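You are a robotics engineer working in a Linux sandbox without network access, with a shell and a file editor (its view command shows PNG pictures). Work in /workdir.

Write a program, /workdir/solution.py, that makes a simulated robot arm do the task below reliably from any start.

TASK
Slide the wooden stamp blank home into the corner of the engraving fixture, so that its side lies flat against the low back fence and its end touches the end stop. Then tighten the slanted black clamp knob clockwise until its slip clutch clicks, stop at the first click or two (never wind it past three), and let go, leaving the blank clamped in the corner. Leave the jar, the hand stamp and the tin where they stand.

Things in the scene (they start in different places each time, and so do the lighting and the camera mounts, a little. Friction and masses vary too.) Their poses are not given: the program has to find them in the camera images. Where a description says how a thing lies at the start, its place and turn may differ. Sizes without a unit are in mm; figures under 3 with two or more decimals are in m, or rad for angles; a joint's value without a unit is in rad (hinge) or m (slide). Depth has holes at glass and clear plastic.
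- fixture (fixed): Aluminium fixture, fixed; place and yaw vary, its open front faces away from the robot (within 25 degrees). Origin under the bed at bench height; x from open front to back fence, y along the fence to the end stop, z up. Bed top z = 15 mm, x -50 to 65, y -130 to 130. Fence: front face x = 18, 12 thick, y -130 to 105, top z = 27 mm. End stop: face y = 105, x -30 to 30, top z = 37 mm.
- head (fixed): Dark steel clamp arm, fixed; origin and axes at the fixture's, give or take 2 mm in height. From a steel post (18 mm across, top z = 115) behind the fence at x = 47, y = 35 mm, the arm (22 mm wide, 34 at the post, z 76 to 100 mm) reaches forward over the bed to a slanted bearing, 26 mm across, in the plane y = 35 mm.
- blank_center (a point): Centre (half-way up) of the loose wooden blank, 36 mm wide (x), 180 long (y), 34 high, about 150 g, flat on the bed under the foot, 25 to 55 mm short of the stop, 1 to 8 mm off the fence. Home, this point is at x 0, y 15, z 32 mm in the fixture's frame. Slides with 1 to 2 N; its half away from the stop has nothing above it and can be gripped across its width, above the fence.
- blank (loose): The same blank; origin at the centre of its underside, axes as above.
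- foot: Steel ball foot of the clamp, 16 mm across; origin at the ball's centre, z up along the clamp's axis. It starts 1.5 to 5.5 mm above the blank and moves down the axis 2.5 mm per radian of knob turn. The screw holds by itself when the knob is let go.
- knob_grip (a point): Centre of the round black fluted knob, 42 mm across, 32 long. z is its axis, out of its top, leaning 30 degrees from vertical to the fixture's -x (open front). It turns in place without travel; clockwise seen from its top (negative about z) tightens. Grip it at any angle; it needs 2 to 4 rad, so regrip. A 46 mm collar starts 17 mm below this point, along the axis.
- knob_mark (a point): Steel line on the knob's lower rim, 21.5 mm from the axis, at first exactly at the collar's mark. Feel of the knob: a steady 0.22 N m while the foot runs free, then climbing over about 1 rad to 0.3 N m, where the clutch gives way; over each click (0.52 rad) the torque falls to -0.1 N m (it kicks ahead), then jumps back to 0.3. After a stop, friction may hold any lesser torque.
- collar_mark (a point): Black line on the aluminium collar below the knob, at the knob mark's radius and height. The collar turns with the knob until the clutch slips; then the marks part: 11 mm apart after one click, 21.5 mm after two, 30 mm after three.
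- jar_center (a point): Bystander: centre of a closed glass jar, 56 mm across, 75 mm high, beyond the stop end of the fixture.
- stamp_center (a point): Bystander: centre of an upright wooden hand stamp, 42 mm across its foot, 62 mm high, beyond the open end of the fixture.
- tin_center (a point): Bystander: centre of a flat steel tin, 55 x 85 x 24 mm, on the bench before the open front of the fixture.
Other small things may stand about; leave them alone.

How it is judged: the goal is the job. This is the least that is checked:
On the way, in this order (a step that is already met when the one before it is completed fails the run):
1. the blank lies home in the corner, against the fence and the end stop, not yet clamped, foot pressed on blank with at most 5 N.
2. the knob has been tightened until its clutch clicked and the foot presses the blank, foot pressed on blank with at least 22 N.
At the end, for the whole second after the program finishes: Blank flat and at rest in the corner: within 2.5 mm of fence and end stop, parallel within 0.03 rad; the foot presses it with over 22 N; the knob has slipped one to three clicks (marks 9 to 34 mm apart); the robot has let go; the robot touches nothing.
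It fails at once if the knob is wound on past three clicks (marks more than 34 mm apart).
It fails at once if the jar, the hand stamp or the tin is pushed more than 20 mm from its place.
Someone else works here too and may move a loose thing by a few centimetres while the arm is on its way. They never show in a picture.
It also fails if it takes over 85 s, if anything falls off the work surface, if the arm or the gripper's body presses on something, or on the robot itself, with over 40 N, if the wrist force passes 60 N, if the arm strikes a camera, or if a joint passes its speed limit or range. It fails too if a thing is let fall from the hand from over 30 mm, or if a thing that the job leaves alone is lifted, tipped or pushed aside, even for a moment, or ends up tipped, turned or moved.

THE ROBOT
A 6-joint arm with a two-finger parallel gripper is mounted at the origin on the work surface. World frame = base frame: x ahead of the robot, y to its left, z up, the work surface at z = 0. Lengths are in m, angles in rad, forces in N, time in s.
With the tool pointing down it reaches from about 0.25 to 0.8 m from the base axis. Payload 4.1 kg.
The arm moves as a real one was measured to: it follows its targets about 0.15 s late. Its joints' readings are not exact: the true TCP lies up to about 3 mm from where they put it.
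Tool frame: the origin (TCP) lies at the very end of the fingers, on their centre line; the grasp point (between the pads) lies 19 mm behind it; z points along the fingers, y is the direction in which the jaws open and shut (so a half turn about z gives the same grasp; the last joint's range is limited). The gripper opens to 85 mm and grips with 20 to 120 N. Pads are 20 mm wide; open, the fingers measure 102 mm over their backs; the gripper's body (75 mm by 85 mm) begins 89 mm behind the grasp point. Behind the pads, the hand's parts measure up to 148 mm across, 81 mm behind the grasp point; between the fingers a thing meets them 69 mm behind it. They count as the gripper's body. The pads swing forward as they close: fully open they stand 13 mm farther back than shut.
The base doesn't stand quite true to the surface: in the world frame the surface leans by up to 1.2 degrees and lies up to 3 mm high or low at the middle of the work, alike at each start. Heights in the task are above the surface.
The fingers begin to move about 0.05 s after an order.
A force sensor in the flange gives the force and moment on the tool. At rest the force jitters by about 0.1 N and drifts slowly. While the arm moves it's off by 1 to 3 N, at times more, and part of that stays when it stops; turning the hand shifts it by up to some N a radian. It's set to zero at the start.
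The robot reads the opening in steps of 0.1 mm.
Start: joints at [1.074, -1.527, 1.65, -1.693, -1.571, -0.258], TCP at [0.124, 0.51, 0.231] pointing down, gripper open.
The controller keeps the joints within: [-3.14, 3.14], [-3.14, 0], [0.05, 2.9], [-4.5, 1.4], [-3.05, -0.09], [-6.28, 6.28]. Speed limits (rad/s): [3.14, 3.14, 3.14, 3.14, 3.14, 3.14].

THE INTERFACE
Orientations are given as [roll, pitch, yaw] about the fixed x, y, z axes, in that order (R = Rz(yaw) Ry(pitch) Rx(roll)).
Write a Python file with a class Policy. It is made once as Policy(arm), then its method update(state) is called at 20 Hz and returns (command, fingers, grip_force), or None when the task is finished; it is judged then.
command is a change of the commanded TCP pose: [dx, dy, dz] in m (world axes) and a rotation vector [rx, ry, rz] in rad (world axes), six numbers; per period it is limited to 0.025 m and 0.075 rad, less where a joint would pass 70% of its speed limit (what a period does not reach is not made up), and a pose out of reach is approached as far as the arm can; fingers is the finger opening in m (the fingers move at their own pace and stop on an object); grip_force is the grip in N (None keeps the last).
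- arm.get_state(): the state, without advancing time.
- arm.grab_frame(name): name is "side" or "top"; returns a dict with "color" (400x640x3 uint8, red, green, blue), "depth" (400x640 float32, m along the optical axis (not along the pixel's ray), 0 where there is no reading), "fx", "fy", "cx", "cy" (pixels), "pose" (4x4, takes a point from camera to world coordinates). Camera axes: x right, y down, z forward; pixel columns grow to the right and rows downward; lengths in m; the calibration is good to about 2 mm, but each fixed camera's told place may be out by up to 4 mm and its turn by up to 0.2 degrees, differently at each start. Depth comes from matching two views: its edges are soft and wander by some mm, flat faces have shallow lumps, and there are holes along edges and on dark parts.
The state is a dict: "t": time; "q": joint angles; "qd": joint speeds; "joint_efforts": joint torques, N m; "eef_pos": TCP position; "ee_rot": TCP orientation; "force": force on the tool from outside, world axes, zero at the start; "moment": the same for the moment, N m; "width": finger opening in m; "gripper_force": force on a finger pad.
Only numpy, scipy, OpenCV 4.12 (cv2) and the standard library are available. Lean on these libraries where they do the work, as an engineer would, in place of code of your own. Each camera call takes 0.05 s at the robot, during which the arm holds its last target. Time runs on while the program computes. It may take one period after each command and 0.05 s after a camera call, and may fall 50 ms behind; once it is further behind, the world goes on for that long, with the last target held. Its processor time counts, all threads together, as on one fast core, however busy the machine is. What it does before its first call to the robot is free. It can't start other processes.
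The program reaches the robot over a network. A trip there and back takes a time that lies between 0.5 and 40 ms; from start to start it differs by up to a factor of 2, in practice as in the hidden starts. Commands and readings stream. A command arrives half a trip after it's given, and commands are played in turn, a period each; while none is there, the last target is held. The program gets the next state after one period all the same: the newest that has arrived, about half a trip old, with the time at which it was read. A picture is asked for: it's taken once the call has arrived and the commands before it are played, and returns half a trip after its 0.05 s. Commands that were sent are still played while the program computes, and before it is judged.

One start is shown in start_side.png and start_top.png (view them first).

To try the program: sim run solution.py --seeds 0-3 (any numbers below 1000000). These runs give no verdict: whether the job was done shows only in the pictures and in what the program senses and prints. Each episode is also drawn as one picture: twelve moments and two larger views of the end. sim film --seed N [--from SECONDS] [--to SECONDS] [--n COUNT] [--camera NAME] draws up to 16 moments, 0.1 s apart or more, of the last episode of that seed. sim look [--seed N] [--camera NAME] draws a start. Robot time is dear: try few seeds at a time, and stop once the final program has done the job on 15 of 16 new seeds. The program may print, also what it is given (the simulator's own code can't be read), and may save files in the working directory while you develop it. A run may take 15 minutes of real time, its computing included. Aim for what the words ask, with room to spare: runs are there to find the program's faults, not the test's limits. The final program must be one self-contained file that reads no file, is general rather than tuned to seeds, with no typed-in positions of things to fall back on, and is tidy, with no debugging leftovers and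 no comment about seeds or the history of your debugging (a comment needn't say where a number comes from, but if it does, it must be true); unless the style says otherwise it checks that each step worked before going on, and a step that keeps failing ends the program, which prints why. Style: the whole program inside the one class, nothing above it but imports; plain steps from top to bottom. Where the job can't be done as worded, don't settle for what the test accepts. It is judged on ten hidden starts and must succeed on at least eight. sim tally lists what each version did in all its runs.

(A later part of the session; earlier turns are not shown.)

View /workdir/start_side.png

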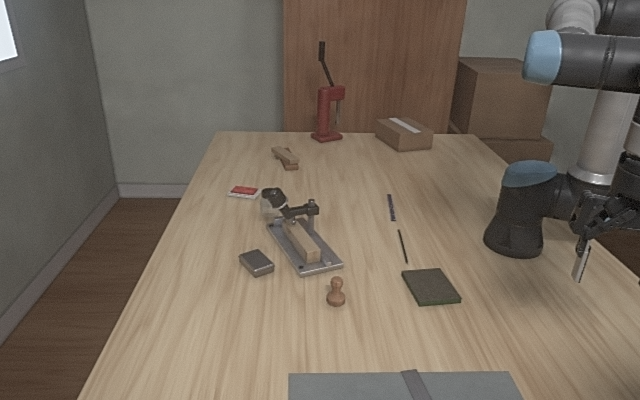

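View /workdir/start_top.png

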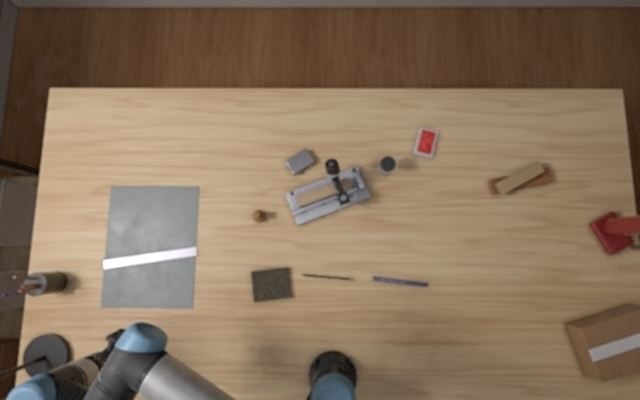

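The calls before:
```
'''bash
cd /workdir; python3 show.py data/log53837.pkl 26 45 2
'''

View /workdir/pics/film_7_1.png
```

```text
26.01 kdown    c  -82.5   35.0  193.1 | p  -84.9   35.0  197.2 | F  -0.3   0.2   0.3 | M  0.00  0.00  0.01 | T  0.005 q6 -3.446 w 70.0 g 0
26.11 kdown    c  -80.7   35.0  189.9 | p  -83.8   35.0  195.3 | F  -0.4   0.5   0.2 | M -0.01  0.00  0.00 | T  0.004 q6 -3.446 w 70.0 g 0
26.21 kdown    c  -78.5   35.0  186.1 | p  -82.3   35.0  192.7 | F  -1.2   0.1   0.2 | M  0.01  0.00  0.00 | T -0.002 q6 -3.447 w 70.0 g 0
26.31 kdown    c  -76.0   35.0  181.8 | p  -80.5   35.0  189.5 | F  -0.9   0.7   0.1 | M  0.00 -0.00  0.00 | T  0.000 q6 -3.448 w 70.0 g 0
26.41 kdown    c  -73.3   35.0  177.1 | p  -78.3   35.0  185.7 | F   0.2   0.6   0.1 | M -0.01 -0.00  0.01 | T  0.013 q6 -3.449 w 70.0 g 0
26.51 kdown    c  -70.5   35.0  172.2 | p  -75.8   35.0  181.4 | F  -0.2  -0.0   0.0 | M -0.01 -0.01 -0.01 | T -0.004 q6 -3.451 w 70.0 g 0
26.61 kdown    c  -67.5   35.0  167.1 | p  -73.1   35.0  176.8 | F  -0.5   0.1  -0.0 | M -0.01  0.00 -0.01 | T -0.002 q6 -3.452 w 70.0 g 0
26.71 kdown    c  -64.5   35.0  161.9 | p  -70.3   35.0  171.8 | F   0.3   0.2   0.7 | M  0.00 -0.01 -0.01 | T -0.005 q6 -3.454 w 70.0 g 0
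26.81 kdown    c  -61.5   35.0  156.8 | p  -67.4   35.0  166.7 | F  -0.3   0.6   0.7 | M -0.00 -0.01  0.01 | T  0.011 q6 -3.455 w 70.0 g 0
26.91 kdown    c  -58.7   35.0  151.8 | p  -64.4   35.0  161.6 | F  -0.1   0.4   0.7 | M -0.00  0.01  0.00 | T  0.004 q6 -3.457 w 70.0 g 0
27.01 kdown    c  -56.0   35.0  147.2 | p  -61.5   35.0  156.5 | F  -0.6   0.1   0.6 | M  0.00 -0.00 -0.00 | T -0.004 q6 -3.458 w 70.0 g 0
27.11 kdown    c  -53.5   35.0  142.9 | p  -58.6   35.0  151.6 | F   0.1   0.8   0.5 | M -0.00 -0.00  0.01 | T  0.008 q6 -3.460 w 70.0 g 0
27.21 kdown    c  -51.3   35.0  139.1 | p  -55.9   35.0  147.0 | F  -0.5   0.5   0.2 | M -0.00  0.00  0.01 | T  0.007 q6 -3.461 w 70.0 g 0
27.31 kdown    c  -49.5   35.0  135.9 | p  -53.5   35.0  142.8 | F  -0.2   0.5   0.3 | M  0.00  0.00 -0.00 | T -0.003 q6 -3.463 w 70.0 g 0
27.41 kdown    c  -48.0   35.0  133.3 | p  -51.3   35.0  139.1 | F  -0.4  -0.0   0.5 | M  0.00 -0.01  0.00 | T  0.001 q6 -3.464 w 70.0 g 0
27.51 kdown    c  -46.9   35.0  131.4 | p  -49.5   35.0  135.9 | F  -0.4   0.6   0.6 | M  0.00 -0.00 -0.00 | T -0.004 q6 -3.465 w 70.0 g 0
27.61 kdown    c  -46.2   35.0  130.2 | p  -48.0   35.0  133.4 | F  -0.7   0.2   0.6 | M -0.00 -0.01  0.00 | T  0.003 q6 -3.466 w 70.0 g 0
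27.71 kdown    c  -46.0   35.0  129.8 | p  -47.0   35.0  131.6 | F  -0.6   0.3   0.5 | M -0.00 -0.01 -0.00 | T -0.003 q6 -3.466 w 70.0 g 0
27.81 kdown    c  -46.0   35.0  129.8 | p  -46.3   35.0  130.5 | F  -0.2   0.0   0.7 | M -0.01 -0.01 -0.00 | T -0.000 q6 -3.467 w 70.0 g 0
27.91 kdown    c  -46.0   35.0  129.8 | p  -46.1   35.0  130.0 | F  -0.5   0.1   0.3 | M -0.01 -0.01 -0.01 | T -0.001 q6 -3.467 w 70.0 g 0
28.01 kdown    c  -46.0   35.0  129.8 | p  -46.0   35.0  129.9 | F  -0.6   0.1   0.4 | M -0.01 -0.01  0.00 | T  0.010 q6 -3.467 w 70.0 g 0
28.11 kdown    c  -46.0   35.0  129.8 | p  -46.0   35.0  129.8 | F  -0.5   0.3   0.5 | M -0.01 -0.01 -0.01 | T -0.002 q6 -3.467 w 70.0 g 0
28.21 kdown    c  -46.0   35.0  129.8 | p  -46.0   35.0  129.9 | F  -0.8   0.2   0.6 | M -0.00 -0.00  0.00 | T  0.004 q6 -3.467 w 70.0 g 0
28.31 kclose   c  -46.0   35.0  129.8 | p  -46.0   35.0  129.8 | F   0.1  -0.1  -0.0 | M -0.00  0.01 -0.01 | T -0.006 q6 -3.467 w 70.0 g 0
28.41 kclose   c  -46.0   35.0  129.8 | p  -46.0   35.0  129.8 | F  -0.2   0.1  -0.3 | M  0.00  0.01  0.02 | T  0.012 q6 -3.467 w 64.1 g 0
28.51 kclose   c  -46.0   35.0  129.8 | p  -46.0   35.0  129.8 | F   0.1   0.2  -0.1 | M  0.00  0.01 -0.00 | T -0.004 q6 -3.467 w 49.1 g 0
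28.61 kclose   c  -46.0   35.2  129.9 | p  -46.2   36.2  130.4 | F  -1.0   8.1   2.4 | M  2.12 -0.14  1.27 | T  0.039 q6 -3.467 w 38.6 g 22
28.71 kclose   c  -46.1   35.3  130.0 | p  -46.2   36.2  130.4 | F  -1.7   7.3   3.1 | M  1.97 -0.12  1.19 | T  0.047 q6 -3.467 w 38.6 g 22
28.81 kclose   c  -46.1   35.5  130.0 | p  -46.2   36.2  130.4 | F  -1.5   7.0   3.0 | M  1.79 -0.11  1.04 | T  0.008 q6 -3.467 w 38.6 g 22
28.91 kclose   c  -46.1   35.6  130.1 | p  -46.2   36.3  130.4 | F  -1.2   6.0   2.5 | M  1.61 -0.11  0.95 | T  0.014 q6 -3.467 w 38.6 g 22
29.01 kclose   c  -46.2   35.7  130.1 | p  -46.2   36.3  130.4 | F  -1.1   5.0   2.3 | M  1.43 -0.11  0.83 | T  0.003 q6 -3.467 w 38.6 g 22
29.11 kclose   c  -46.2   35.8  130.2 | p  -46.2   36.3  130.4 | F  -0.9   4.5   1.8 | M  1.28 -0.10  0.74 | T  0.001 q6 -3.468 w 38.6 g 22
29.21 kclose   c  -46.2   35.9  130.2 | p  -46.2   36.4  130.4 | F  -0.9   4.1   1.5 | M  1.14 -0.10  0.64 | T -0.015 q6 -3.468 w 38.6 g 22
29.31 kclose   c  -46.2   36.0  130.2 | p  -46.2   36.4  130.4 | F  -0.5   3.7   1.5 | M  1.04 -0.11  0.57 | T -0.026 q6 -3.468 w 38.6 g 22
29.41 kclose   c  -46.2   36.0  130.3 | p  -46.2   36.4  130.4 | F  -0.3   3.0   1.1 | M  0.93 -0.12  0.51 | T -0.022 q6 -3.468 w 38.6 g 22
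29.51 kclose   c  -46.2   36.1  130.3 | p  -46.2   36.4  130.4 | F  -0.5   2.7   1.1 | M  0.82 -0.12  0.45 | T -0.021 q6 -3.468 w 38.6 g 22
29.61 kclose   c  -46.2   36.1  130.3 | p  -46.4   36.4  130.7 | F  -1.8   2.5   3.6 | M  0.67 -0.17  0.36 | T -0.021 q6 -3.468 w 37.1 g 51
29.71 kclose   c  -46.3   36.2  130.4 | p  -46.4   36.5  130.7 | F  -1.3   2.1   3.2 | M  0.59 -0.20  0.29 | T -0.041 q6 -3.468 w 37.1 g 51
29.81 kclose   c  -46.3   36.2  130.4 | p  -46.4   36.5  130.7 | F  -0.8   1.7   2.6 | M  0.54 -0.18  0.25 | T -0.056 q6 -3.468 w 37.1 g 51
29.91 kclose   c  -46.3   36.3  130.5 | p  -46.4   36.5  130.7 | F  -0.9   1.7   2.2 | M  0.50 -0.15  0.23 | T -0.055 q6 -3.468 w 37.1 g 51
30.01 kclose   c  -46.3   36.3  130.5 | p  -46.4   36.5  130.7 | F  -0.7   1.3   1.9 | M  0.46 -0.13  0.20 | T -0.059 q6 -3.468 w 37.1 g 51
30.11 kclose   c  -46.3   36.3  130.6 | p  -46.4   36.5  130.7 | F  -0.2   1.4   1.5 | M  0.43 -0.10  0.18 | T -0.063 q6 -3.468 w 37.1 g 51
30.21 kclose   c  -46.3   36.3  130.6 | p  -46.4   36.5  130.7 | F  -0.4   1.1   0.8 | M  0.39 -0.09  0.17 | T -0.051 q6 -3.468 w 37.1 g 51
30.31 turn     c  -46.3   36.4  130.6 | p  -46.4   36.5  130.7 | F  -0.1   1.1   1.0 | M  0.37 -0.07  0.13 | T -0.071 q6 -3.468 w 37.1 g 51
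30.41 turn     c  -46.4   36.4  130.6 | p  -46.4   36.5  130.7 | F  -0.8   1.3   0.6 | M  0.34  0.00  0.36 | T  0.145 q6 -3.463 w 37.1 g 51
30.51 turn     c  -46.4   36.4  130.6 | p  -46.4   36.6  130.7 | F  -0.6   2.3   0.4 | M  0.42  0.01  0.50 | T  0.221 q6 -3.432 w 37.1 g 51
30.61 turn     c  -46.4   36.5  130.6 | p  -46.4   36.7  130.7 | F  -0.5   2.4   0.9 | M  0.53 -0.02  0.57 | T  0.228 q6 -3.388 w 37.1 g 51
30.71 turn     c  -46.4   36.5  130.6 | p  -46.4   36.8  130.7 | F   0.2   2.9   0.6 | M  0.63 -0.05  0.63 | T  0.226 q6 -3.340 w 37.1 g 51
30.81 turn     c  -46.4   36.6  130.6 | p  -46.4   36.9  130.7 | F   0.4   4.3   0.8 | M  0.71 -0.09  0.68 | T  0.233 q6 -3.290 w 37.1 g 51
30.91 turn     c  -46.4   36.7  130.6 | p  -46.4   37.0  130.7 | F  -0.4   4.3  -0.0 | M  0.78 -0.14  0.72 | T  0.235 q6 -3.241 w 37.1 g 51
31.01 turn     c  -46.4   36.8  130.6 | p  -46.3   37.1  130.8 | F   0.3   4.6  -0.3 | M  0.82 -0.19  0.75 | T  0.242 q6 -3.191 w 37.1 g 51
31.11 turn     c  -46.4   36.9  130.6 | p  -46.3   37.2  130.8 | F   0.1   4.5  -0.2 | M  0.84 -0.30  0.75 | T  0.233 q6 -3.141 w 37.1 g 51
31.21 turn     c  -46.4   37.0  130.6 | p  -46.3   37.3  130.8 | F   0.4   4.5   0.2 | M  0.85 -0.40  0.77 | T  0.244 q6 -3.091 w 37.1 g 51
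31.31 turn     c  -46.3   37.1  130.6 | p  -46.3   37.4  130.8 | F   0.8   5.2   0.4 | M  0.85 -0.49  0.78 | T  0.253 q6 -3.041 w 37.1 g 51
31.41 turn     c  -46.3   37.2  130.7 | p  -46.2   37.5  130.8 | F   0.9   5.6   1.3 | M  0.86 -0.61  0.79 | T  0.253 q6 -2.991 w 37.1 g 51
31.51 turn     c  -46.3   37.3  130.7 | p  -46.2   37.6  130.9 | F   1.4   5.3   0.9 | M  0.84 -0.68  0.78 | T  0.254 q6 -2.941 w 37.1 g 51
31.61 turn     c  -46.3   37.4  130.7 | p  -46.1   37.7  130.9 | F   1.6   5.7   0.8 | M  0.82 -0.77  0.76 | T  0.249 q6 -2.892 w 37.1 g 51
31.71 turn     c  -46.2   37.5  130.7 | p  -46.1   37.8  130.9 | F   2.0   5.6   0.7 | M  0.77 -0.86  0.75 | T  0.262 q6 -2.842 w 37.1 g 51
31.81 turn     c  -46.2   37.6  130.7 | p  -46.0   37.9  130.9 | F   2.4   5.6   1.0 | M  0.73 -0.96  0.74 | T  0.272 q6 -2.792 w 37.1 g 51
31.91 turn     c  -46.2   37.7  130.8 | p  -46.0   38.0  131.0 | F   1.7   5.6   1.2 | M  0.69 -1.05  0.71 | T  0.266 q6 -2.742 w 37.1 g 51
32.01 turn     c  -46.1   37.8  130.8 | p  -45.9   38.1  131.0 | F   2.7   6.0   1.5 | M  0.63 -1.14  0.67 | T  0.265 q6 -2.692 w 37.1 g 51
32.11 turn     c  -46.1   38.0  130.8 | p  -45.8   38.1  131.0 | F   2.7   5.8   1.4 | M  0.57 -1.21  0.65 | T  0.273 q6 -2.642 w 37.1 g 51
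32.21 turn     c  -46.0   38.1  130.9 | p  -45.8   38.2  131.1 | F   3.3   5.7   2.0 | M  0.49 -1.28  0.62 | T  0.289 q6 -2.592 w 37.1 g 51
32.31 turn     c  -45.9   38.2  130.9 | p  -45.7   38.3  131.1 | F   3.1   5.4   2.3 | M  0.41 -1.36  0.57 | T  0.291 q6 -2.543 w 37.1 g 51
32.41 turn     c  -45.9   38.3  131.0 | p  -45.6   38.4  131.2 | F   3.0   5.0   2.2 | M  0.33 -1.41  0.53 | T  0.292 q6 -2.493 w 37.1 g 51
32.51 turn     c  -45.8   38.4  131.0 | p  -45.6   38.5  131.2 | F   3.5   5.7   2.5 | M  0.27 -1.46  0.51 | T  0.304 q6 -2.443 w 37.1 g 51
32.61 turn     c  -45.7   38.5  131.1 | p  -45.5   38.5  131.3 | F   3.7   5.7   2.3 | M  0.19 -1.51  0.46 | T  0.304 q6 -2.393 w 37.1 g 51
32.71 turn     c  -45.6   38.6  131.1 | p  -45.4   38.6  131.3 | F   4.3   5.2   2.7 | M  0.10 -1.56  0.42 | T  0.307 q6 -2.343 w 37.1 g 51
32.81 turn     c  -45.6   38.7  131.2 | p  -45.3   38.7  131.4 | F   3.5   4.8   2.6 | M  0.01 -1.60  0.35 | T  0.301 q6 -2.293 w 37.1 g 51
32.91 turn     c  -45.5   38.8  131.2 | p  -45.2   38.7  131.4 | F   3.9   4.7   3.3 | M -0.08 -1.63  0.30 | T  0.302 q6 -2.244 w 37.1 g 51
33.01 turn     c  -45.4   38.9  131.3 | p  -45.1   38.8  131.5 | F   5.1   4.1   3.2 | M -0.17 -1.66  0.26 | T  0.312 q6 -2.194 w 37.1 g 51
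33.11 turn     c  -45.3   39.0  131.4 | p  -45.0   38.8  131.5 | F   4.9   4.7   2.6 | M -0.26 -1.67  0.22 | T  0.318 q6 -2.144 w 37.1 g 51
33.21 turn     c  -45.2   39.1  131.4 | p  -44.9   38.8  131.6 | F   4.8   4.6   3.0 | M -0.36 -1.68  0.16 | T  0.320 q6 -2.094 w 37.1 g 51
33.31 turn     c  -45.1   39.2  131.5 | p  -44.8   38.9  131.6 | F   4.8   5.0   3.2 | M -0.46 -1.68  0.12 | T  0.336 q6 -2.044 w 37.1 g 51
33.41 turn     c  -45.0   39.3  131.5 | p  -44.8   38.9  131.7 | F   5.3   3.9   2.6 | M -0.56 -1.69  0.05 | T  0.324 q6 -1.994 w 37.1 g 51
33.51 turn     c  -44.9   39.3  131.6 | p  -44.7   38.9  131.7 | F   5.4   3.6   3.3 | M -0.69 -1.69 -0.01 | T  0.332 q6 -1.944 w 37.1 g 51
33.61 turn     c  -44.8   39.4  131.7 | p  -44.6   39.0  131.8 | F   5.7   3.2   3.4 | M -0.79 -1.69 -0.06 | T  0.343 q6 -1.895 w 37.1 g 51
33.71 turn     c  -44.7   39.4  131.7 | p  -44.4   39.0  131.9 | F   4.7   2.5   3.2 | M -0.87 -1.68 -0.12 | T  0.334 q6 -1.845 w 37.1 g 51
33.81 turn     c  -44.6   39.5  131.8 | p  -44.4   39.0  131.9 | F   5.3   2.7   2.9 | M -0.98 -1.67 -0.16 | T  0.351 q6 -1.795 w 37.1 g 51
33.91 turn     c  -44.5   39.6  131.9 | p  -44.3   39.0  132.0 | F   6.2   2.9   3.7 | M -1.07 -1.67 -0.21 | T  0.354 q6 -1.745 w 37.1 g 51
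34.01 turn     c  -44.3   39.6  131.9 | p  -44.2   39.0  132.0 | F   5.7   3.0   3.2 | M -1.17 -1.65 -0.27 | T  0.349 q6 -1.695 w 37.1 g 51
34.11 turn     c  -44.2   39.7  132.0 | p  -44.1   39.0  132.1 | F   6.1   1.8   3.2 | M -1.30 -1.61 -0.34 | T  0.356 q6 -1.645 w 37.1 g 51
34.21 turn     c  -44.1   39.7  132.1 | p  -44.0   39.0  132.1 | F   6.2   2.0   3.7 | M -1.40 -1.58 -0.38 | T  0.366 q6 -1.595 w 37.1 g 51
34.31 turn     c  -44.0   39.7  132.1 | p  -43.9   39.0  132.2 | F   6.4   1.7   3.6 | M -1.49 -1.51 -0.44 | T  0.361 q6 -1.546 w 37.1 g 51
34.41 turn     c  -43.9   39.8  132.2 | p  -43.8   39.0  132.3 | F   6.3   0.6   3.4 | M -1.60 -1.44 -0.49 | T  0.372 q6 -1.496 w 37.1 g 51
34.51 turn     c  -43.7   39.8  132.3 | p  -43.7   38.9  132.3 | F   5.3   0.7   3.6 | M -1.70 -1.36 -0.53 | T  0.386 q6 -1.446 w 37.1 g 51
34.61 turn     c  -43.6   39.8  132.4 | p  -43.6   38.9  132.4 | F   5.8   0.6   3.9 | M -1.79 -1.29 -0.59 | T  0.386 q6 -1.396 w 37.1 g 51
34.71 turn     c  -43.5   39.8  132.4 | p  -43.5   38.9  132.4 | F   6.2   0.8   3.2 | M -1.88 -1.23 -0.63 | T  0.396 q6 -1.346 w 37.1 g 51
34.81 turn     c  -43.4   39.8  132.5 | p  -43.4   38.8  132.5 | F   5.5  -0.2   3.4 | M -1.98 -1.15 -0.67 | T  0.410 q6 -1.296 w 37.1 g 51
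34.91 turn     c  -43.3   39.8  132.6 | p  -43.3   38.8  132.5 | F   5.5  -0.2   3.7 | M -2.08 -1.06 -0.72 | T  0.419 q6 -1.246 w 37.1 g 51
35.01 turn     c  -43.2   39.8  132.6 | p  -43.2   38.7  132.6 | F   6.3  -0.3   3.7 | M -2.19 -1.00 -0.75 | T  0.451 q6 -1.196 w 37.1 g 51
35.11 turn     c  -43.1   39.8  132.7 | p  -43.1   38.7  132.6 | F   5.4  -1.2   3.7 | M -2.27 -0.90 -0.80 | T  0.442 q6 -1.146 w 37.1 g 51
35.21 turn     c  -42.9   39.8  132.8 | p  -43.0   38.6  132.7 | F   5.6  -1.5   3.1 | M -2.36 -0.80 -0.84 | T  0.452 q6 -1.096 w 37.1 g 51
35.31 turn     c  -42.8   39.7  132.8 | p  -42.9   38.5  132.7 | F   5.0  -1.7   3.2 | M -2.45 -0.71 -0.88 | T  0.466 q6 -1.046 w 37.1 g 51
35.41 turn     c  -42.7   39.7  132.9 | p  -42.8   38.5  132.8 | F   4.5  -2.5   3.2 | M -2.53 -0.61 -0.91 | T  0.481 q6 -0.996 w 37.1 g 51
35.51 turn     c  -42.6   39.6  133.0 | p  -42.8   38.4  132.8 | F   4.9  -2.0   3.4 | M -2.60 -0.51 -0.93 | T  0.493 q6 -0.946 w 37.1 g 51
35.61 turn     c  -42.6   39.6  133.0 | p  -42.7   38.3  132.9 | F   4.9  -2.4   3.2 | M -2.67 -0.40 -0.96 | T  0.506 q6 -0.896 w 37.1 g 51
35.71 turn     c  -42.5   39.5  133.1 | p  -42.6   38.2  132.9 | F   4.9  -2.6   3.5 | M -2.74 -0.30 -0.98 | T  0.521 q6 -0.846 w 37.1 g 51
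35.81 turn     c  -42.4   39.5  133.2 | p  -42.6   38.1  133.0 | F   4.2  -3.5   3.0 | M -2.81 -0.17 -0.99 | T  0.543 q6 -0.796 w 37.1 g 51
35.91 turn     c  -42.3   39.4  133.2 | p  -42.5   38.0  133.0 | F   4.6  -3.8   3.1 | M -2.87 -0.04 -1.03 | T  0.545 q6 -0.746 w 37.1 g 51
36.01 turn     c  -42.2   39.3  133.3 | p  -42.4   37.9  133.0 | F   4.9  -4.2   2.1 | M -2.94  0.09 -1.04 | T  0.566 q6 -0.696 w 37.1 g 51
36.11 turn     c  -42.1   39.2  133.3 | p  -42.4   37.8  133.1 | F   4.0  -4.0   1.5 | M -2.99  0.34 -1.14 | T  0.506 q6 -0.646 w 37.1 g 51
36.21 turn     c  -42.0   39.1  133.3 | p  -42.4   37.7  133.1 | F   3.3  -4.2   0.3 | M -2.92  0.59 -1.32 | T  0.316 q6 -0.596 w 37.1 g 51
36.31 turn     c  -42.0   39.0  133.3 | p  -42.3   37.6  133.1 | F   2.7  -4.7   1.2 | M -3.03  0.66 -1.32 | T  0.369 q6 -0.546 w 37.1 g 51
36.41 turn     c  -41.9   39.0  133.4 | p  -42.3   37.5  133.1 | F   2.1  -3.3   3.2 | M -2.83  0.60 -1.43 | T  0.179 q6 -0.496 w 37.1 g 51
36.51 turn     c  -41.9   38.9  133.5 | p  -42.3   37.4  133.1 | F   2.3  -4.3   3.0 | M -2.82  0.72 -1.48 | T  0.127 q6 -0.446 w 37.1 g 51
36.61 turn     c  -41.8   38.8  133.5 | p  -42.3   37.3  133.2 | F   3.2  -5.5   2.2 | M -2.98  0.87 -1.59 | T  0.111 q6 -0.396 w 37.1 g 51
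36.71 turn     c  -41.8   38.7  133.5 | p  -42.2   37.2  133.2 | F   1.7  -5.0   1.0 | M -2.95  1.21 -1.50 | T  0.178 q6 -0.346 w 37.1 g 51
36.81 turn     c  -41.7   38.6  133.6 | p  -42.2   37.1  133.2 | F   2.8  -5.8   1.0 | M -3.10  1.11 -1.56 | T  0.199 q6 -0.296 w 37.1 g 51
36.91 turn     c  -41.7   38.4  133.6 | p  -42.2   36.9  133.2 | F   2.4  -5.8   1.4 | M -3.17  1.27 -1.47 | T  0.315 q6 -0.246 w 37.1 g 51
37.01 turn     c  -41.7   38.3  133.6 | p  -42.2   36.8  133.2 | F   1.9  -6.4   1.4 | M -3.27  1.41 -1.34 | T  0.479 q6 -0.196 w 37.1 g 51
37.11 turn     c  -41.6   38.2  133.6 | p  -42.2   36.6  133.2 | F   1.1  -7.1   0.3 | M -3.25  1.57 -1.24 | T  0.552 q6 -0.146 w 37.1 g 51
37.21 turn     c  -41.6   38.0  133.6 | p  -42.2   36.5  133.2 | F   0.6  -6.6  -0.0 | M -3.25  1.74 -1.23 | T  0.562 q6 -0.096 w 37.1 g 51
37.31 turn     c  -41.6   37.9  133.6 | p  -42.2   36.4  133.2 | F   0.1  -7.2  -0.3 | M -3.22  1.89 -1.19 | T  0.582 q6 -0.045 w 37.1 g 51
37.41 turn     c  -41.6   37.7  133.6 | p  -42.2   36.3  133.2 | F  -0.2  -7.5   0.4 | M -3.18  2.01 -1.16 | T  0.580 q6  0.005 w 37.1 g 51
37.51 turn     c  -41.6   37.6  133.6 | p  -42.2   36.1  133.2 | F  -0.5  -6.7   0.1 | M -3.14  2.14 -1.13 | T  0.589 q6  0.055 w 37.1 g 51
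37.61 turn     c  -41.6   37.5  133.6 | p  -42.2   36.1  133.2 | F  -0.4  -6.8   0.3 | M -2.92  2.12 -1.35 | T  0.290 q6  0.105 w 37.1 g 51
37.71 turn     c  -41.6   37.3  133.7 | p  -42.3   36.0  133.1 | F  -0.7  -7.3   1.8 | M -2.98  2.14 -1.34 | T  0.333 q6  0.155 w 37.1 g 51
37.81 turn     c  -41.6   37.2  133.7 | p  -42.3   35.8  133.1 | F  -1.0  -7.2   0.3 | M -2.96  2.41 -1.28 | T  0.372 q6  0.206 w 37.1 g 51
37.91 turn     c  -41.7   37.0  133.7 | p  -42.4   35.7  133.1 | F  -0.1  -6.2  -2.0 | M -2.59  2.51 -1.20 | T  0.252 q6  0.256 w 37.1 g 51
38.01 turn     c  -41.7   36.9  133.6 | p  -42.4   35.6  133.1 | F  -1.8  -5.8  -1.3 | M -2.51  2.78 -1.24 | T  0.183 q6  0.306 w 37.1 g 51
38.11 turn     c  -41.7   36.8  133.6 | p  -42.4   35.5  133.1 | F  -0.9  -5.8  -2.6 | M -2.41  2.92 -1.26 | T  0.113 q6  0.356 w 37.1 g 51
38.21 turn     c  -41.7   36.7  133.5 | p  -42.5   35.4  133.1 | F  -2.4  -5.8  -2.2 | M -2.50  2.95 -1.21 | T  0.198 q6  0.406 w 37.1 g 51
38.31 turn     c  -41.8   36.6  133.5 | p  -42.5   35.3  133.0 | F  -1.8  -6.3  -1.2 | M -2.66  2.88 -1.18 | T  0.303 q6  0.456 w 37.1 g 51
38.41 turn     c  -41.8   36.4  133.5 | p  -42.6   35.2  132.9 | F  -2.5  -6.6  -2.2 | M -2.54  3.15 -1.07 | T  0.342 q6  0.507 w 37.1 g 51
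38.51 turn     c  -41.9   36.3  133.4 | p  -42.7   35.1  132.9 | F  -3.1  -6.4  -2.7 | M -2.53  3.29 -0.95 | T  0.440 q6  0.557 w 37.1 g 51
38.61 turn     c  -42.0   36.2  133.4 | p  -42.8   35.0  132.8 | F  -2.7  -5.2  -1.1 | M -2.12  2.96 -0.88 | T  0.299 q6  0.607 w 37.1 g 51
38.71 turn     c  -42.0   36.1  133.3 | p  -42.8   34.9  132.8 | F  -3.0  -6.4  -2.3 | M -2.29  3.38 -0.94 | T  0.327 q6  0.657 w 37.1 g 51
38.81 turn     c  -42.1   35.9  133.3 | p  -42.9   34.8  132.8 | F  -4.1  -5.7  -2.4 | M -2.24  3.51 -0.84 | T  0.391 q6  0.707 w 37.1 g 51
38.91 turn     c  -42.2   35.8  133.2 | p  -43.0   34.8  132.7 | F  -3.1  -5.9  -3.1 | M -2.01  3.47 -1.03 | T  0.111 q6  0.758 w 37.1 g 51
39.01 turn     c  -42.2   35.7  133.2 | p  -43.0   34.7  132.7 | F  -2.7  -6.3  -2.6 | M -1.93  3.44 -1.04 | T  0.062 q6  0.808 w 37.1 g 51
39.11 turn     c  -42.3   35.6  133.1 | p  -43.2   34.6  132.6 | F  -4.3  -6.4  -2.0 | M -1.98  3.55 -0.89 | T  0.221 q6  0.858 w 37.1 g 51
39.21 turn     c  -42.4   35.5  133.1 | p  -43.3   34.6  132.6 | F  -4.7  -6.1  -2.3 | M -1.94  3.72 -0.74 | T  0.330 q6  0.908 w 37.1 g 51
39.31 turn     c  -42.5   35.3  133.0 | p  -43.4   34.5  132.5 | F  -4.9  -5.7  -3.1 | M -1.81  3.92 -0.52 | T  0.452 q6  0.958 w 37.1 g 51
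39.41 turn     c  -42.6   35.2  132.9 | p  -43.5   34.4  132.5 | F  -5.2  -5.1  -3.6 | M -1.68  3.98 -0.40 | T  0.490 q6  1.008 w 37.1 g 51
39.51 turn     c  -42.7   35.1  132.9 | p  -43.6   34.4  132.4 | F  -4.9  -4.2  -4.7 | M -1.48  4.10 -0.48 | T  0.326 q6  1.058 w 37.1 g 51
39.61 turn     c  -42.8   35.1  132.8 | p  -43.7   34.4  132.3 | F  -5.9  -4.0  -3.5 | M -1.33  3.92 -0.40 | T  0.316 q6  1.109 w 37.1 g 51
39.71 turn     c  -42.9   35.0  132.7 | p  -43.7   34.3  132.3 | F  -5.3  -3.9  -3.2 | M -1.16  3.91 -0.48 | T  0.166 q6  1.159 w 37.1 g 51
39.81 turn     c  -43.0   34.9  132.7 | p  -43.9   34.3  132.2 | F  -4.1  -3.9  -3.3 | M -0.96  3.52 -0.44 | T  0.095 q6  1.209 w 37.1 g 51
39.91 more     c  -43.1   34.8  132.6 | p  -43.9   34.3  132.2 | F  -4.8  -2.8  -4.0 | M -0.91  3.76 -0.51 | T  0.010 q6  1.259 w 37.1 g 51
40.01 more     c  -43.2   34.8  132.5 | p  -44.0   34.3  132.1 | F  -4.7  -3.2  -4.7 | M -0.84  3.84 -0.44 | T  0.040 q6  1.309 w 37.1 g 51
40.11 more     c  -43.3   34.7  132.4 | p  -44.2   34.2  132.1 | F  -6.3  -3.1  -3.3 | M -0.73  3.99 -0.18 | T  0.213 q6  1.359 w 37.1 g 51
40.21 more     c  -43.4   34.7  132.4 | p  -44.3   34.2  132.0 | F  -6.0  -3.2  -4.3 | M -0.68  4.07 -0.03 | T  0.310 q6  1.409 w 37.1 g 51
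40.31 more     c  -43.5   34.6  132.3 | p  -44.4   34.3  131.9 | F  -7.2  -1.9  -4.6 | M -0.60  4.13  0.18 | T  0.452 q6  1.459 w 37.1 g 51
40.41 more     c  -43.7   34.6  132.2 | p  -44.5   34.3  131.8 | F  -7.0  -1.3  -4.0 | M -0.46  4.03  0.25 | T  0.445 q6  1.510 w 37.1 g 51
40.51 more     c  -43.8   34.6  132.1 | p  -44.6   34.3  131.7 | F  -6.9  -1.4  -4.7 | M -0.36  3.96  0.32 | T  0.453 q6  1.560 w 37.1 g 51
40.61 more     c  -43.9   34.5  132.0 | p  -44.7   34.3  131.7 | F  -6.1  -0.9  -4.0 | M -0.21  3.70  0.17 | T  0.248 q6  1.610 w 37.1 g 51
40.71 more     c  -44.0   34.5  131.9 | p  -44.8   34.3  131.6 | F  -5.9  -0.7  -4.4 | M -0.13  3.68  0.31 | T  0.330 q6  1.660 w 37.1 g 51
40.81 more     c  -44.2   34.5  131.9 | p  -44.9   34.4  131.6 | F  -4.6  -1.7  -1.8 | M -0.08  3.01 -0.05 | T -0.003 q6  1.710 w 37.1 g 51
40.91 more     c  -44.3   34.5  131.8 | p  -45.0   34.4  131.6 | F  -5.4  -1.2  -2.3 | M  0.10  3.26  0.03 | T -0.025 q6  1.760 w 37.1 g 51
41.01 more     c  -44.4   34.5  131.8 | p  -45.1   34.4  131.5 | F  -6.0  -1.1  -3.3 | M  0.22  3.30  0.10 | T -0.022 q6  1.811 w 37.1 g 51
41.11 hold     c  -44.4   34.5  131.8 | p  -45.2   34.5  131.4 | F  -5.1   0.6  -5.2 | M  0.43  3.46  0.40 | T  0.135 q6  1.860 w 37.1 g 51
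41.21 hold     c  -44.4   34.5  131.8 | p  -45.3   34.5  131.4 | F  -5.7   1.0  -4.0 | M  0.41  3.38  0.42 | T  0.162 q6  1.892 w 37.1 g 51
41.31 hold     c  -44.4   34.5  131.8 | p  -45.3   34.5  131.4 | F  -6.2   0.6  -4.0 | M  0.44  3.37  0.43 | T  0.155 q6  1.903 w 37.1 g 51
41.41 hold     c  -44.4   34.5  131.8 | p  -45.3   34.5  131.4 | F  -5.8   0.6  -4.1 | M  0.46  3.37  0.43 | T  0.147 q6  1.906 w 37.1 g 51
41.51 hold     c  -44.4   34.5  131.8 | p  -45.3   34.5  131.4 | F  -5.7   0.4  -4.0 | M  0.45  3.37  0.43 | T  0.146 q6  1.907 w 37.1 g 51
41.61 hold     c  -44.4   34.5  131.8 | p  -45.3   34.5  131.4 | F  -5.6   0.4  -3.8 | M  0.45  3.37  0.43 | T  0.146 q6  1.908 w 37.1 g 51
41.71 rel      c  -44.4   34.5  131.8 | p  -45.3   34.5  131.4 | F  -5.8   0.4  -3.9 | M  0.44  3.35  0.42 | T  0.142 q6  1.908 w 37.1 g 51
41.81 rel      c  -44.4   34.5  131.8 | p  -44.4   34.4  131.6 | F   3.9  -1.0   2.3 | M -0.01 -0.04  0.01 | T  0.014 q6  1.908 w 50.6 g 0
41.91 rel      c  -44.4   34.5  131.8 | p  -44.4   34.5  131.8 | F   4.0  -0.7   2.1 | M  0.00 -0.02  0.02 | T  0.021 q6  1.908 w 65.5 g 0
42.01 rel      c  -44.4   34.5  131.8 | p  -44.4   34.4  131.8 | F   3.8  -0.8   1.8 | M -0.01 -0.02  0.02 | T  0.023 q6  1.908 w 74.9 g 0
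42.11 rel      c  -44.4   34.5  131.8 | p  -44.4   34.5  131.8 | F   3.8  -0.9   1.9 | M -0.02 -0.01  0.01 | T  0.020 q6  1.908 w 74.9 g 0
42.21 rel      c  -44.4   34.5  131.8 | p  -44.4   34.5  131.8 | F   3.6  -0.8   1.9 | M  0.00 -0.02  0.01 | T  0.007 q6  1.908 w 74.9 g 0
42.31 rel      c  -44.4   34.5  131.8 | p  -44.4   34.4  131.8 | F   3.6  -0.5   1.8 | M -0.01 -0.02  0.02 | T  0.021 q6  1.908 w 74.9 g 0
42.41 rel      c  -44.4   34.5  131.8 | p  -44.4   34.5  131.8 | F   3.8  -0.9   1.9 | M -0.00 -0.02  0.02 | T  0.021 q6  1.908 w 74.9 g 0
42.51 rel      c  -45.1   34.5  133.0 | p  -44.4   34.4  131.8 | F   3.5  -0.9   1.8 | M -0.00 -0.02  0.01 | T  0.014 q6  1.908 w 74.9 g 0
42.61 rel      c  -47.1   34.5  136.6 | p  -44.5   34.4  132.1 | F   4.1  -0.9   1.8 | M -0.01 -0.02  0.01 | T  0.014 q6  1.908 w 74.9 g 0
42.71 rel      c  -50.4   34.5  142.2 | p  -45.5   34.4  133.8 | F   4.2  -1.0   1.3 | M -0.02 -0.02  0.01 | T  0.021 q6  1.909 w 74.9 g 0
42.81 rel      c  -54.6   34.5  149.5 | p  -47.7   34.4  137.6 | F   3.6  -0.8   0.7 | M -0.01  0.00  0.02 | T  0.020 q6  1.910 w 74.9 g 0
42.91 rel      c  -59.4   34.5  157.8 | p  -51.0   34.4  143.2 | F   3.8  -0.9   0.8 | M -0.01 -0.01  0.02 | T  0.020 q6  1.912 w 74.9 g 0
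43.01 rel      c  -64.4   34.5  166.4 | p  -55.2   34.5  150.4 | F   4.2  -0.5   0.9 | M -0.01 -0.02  0.01 | T  0.014 q6  1.914 w 74.9 g 0
43.11 rel      c  -69.1   34.5  174.7 | p  -59.9   34.5  158.5 | F   4.6  -1.7   0.9 | M -0.01 -0.01  0.02 | T  0.020 q6  1.916 w 74.9 g 0
43.21 rel      c  -73.3   34.5  181.9 | p  -64.7   34.5  166.9 | F   4.0  -1.5   1.0 | M -0.00 -0.00  0.02 | T  0.022 q6  1.919 w 74.9 g 0
43.31 rel      c  -76.6   34.5  187.6 | p  -69.4   34.5  174.9 | F   3.9  -1.3   1.1 | M -0.02 -0.01  0.01 | T  0.017 q6  1.922 w 74.9 g 0
43.41 rel      c  -78.7   34.5  191.2 | p  -73.4   34.5  181.8 | F   4.1  -1.0   1.6 | M -0.01  0.00  0.01 | T  0.010 q6  1.924 w 74.9 g 0
43.51 rel      c  -79.4   34.5  192.4 | p  -76.5   34.5  187.2 | F   4.0  -1.4   1.9 | M -0.01 -0.02  0.01 | T  0.009 q6  1.925 w 74.9 g 0
```

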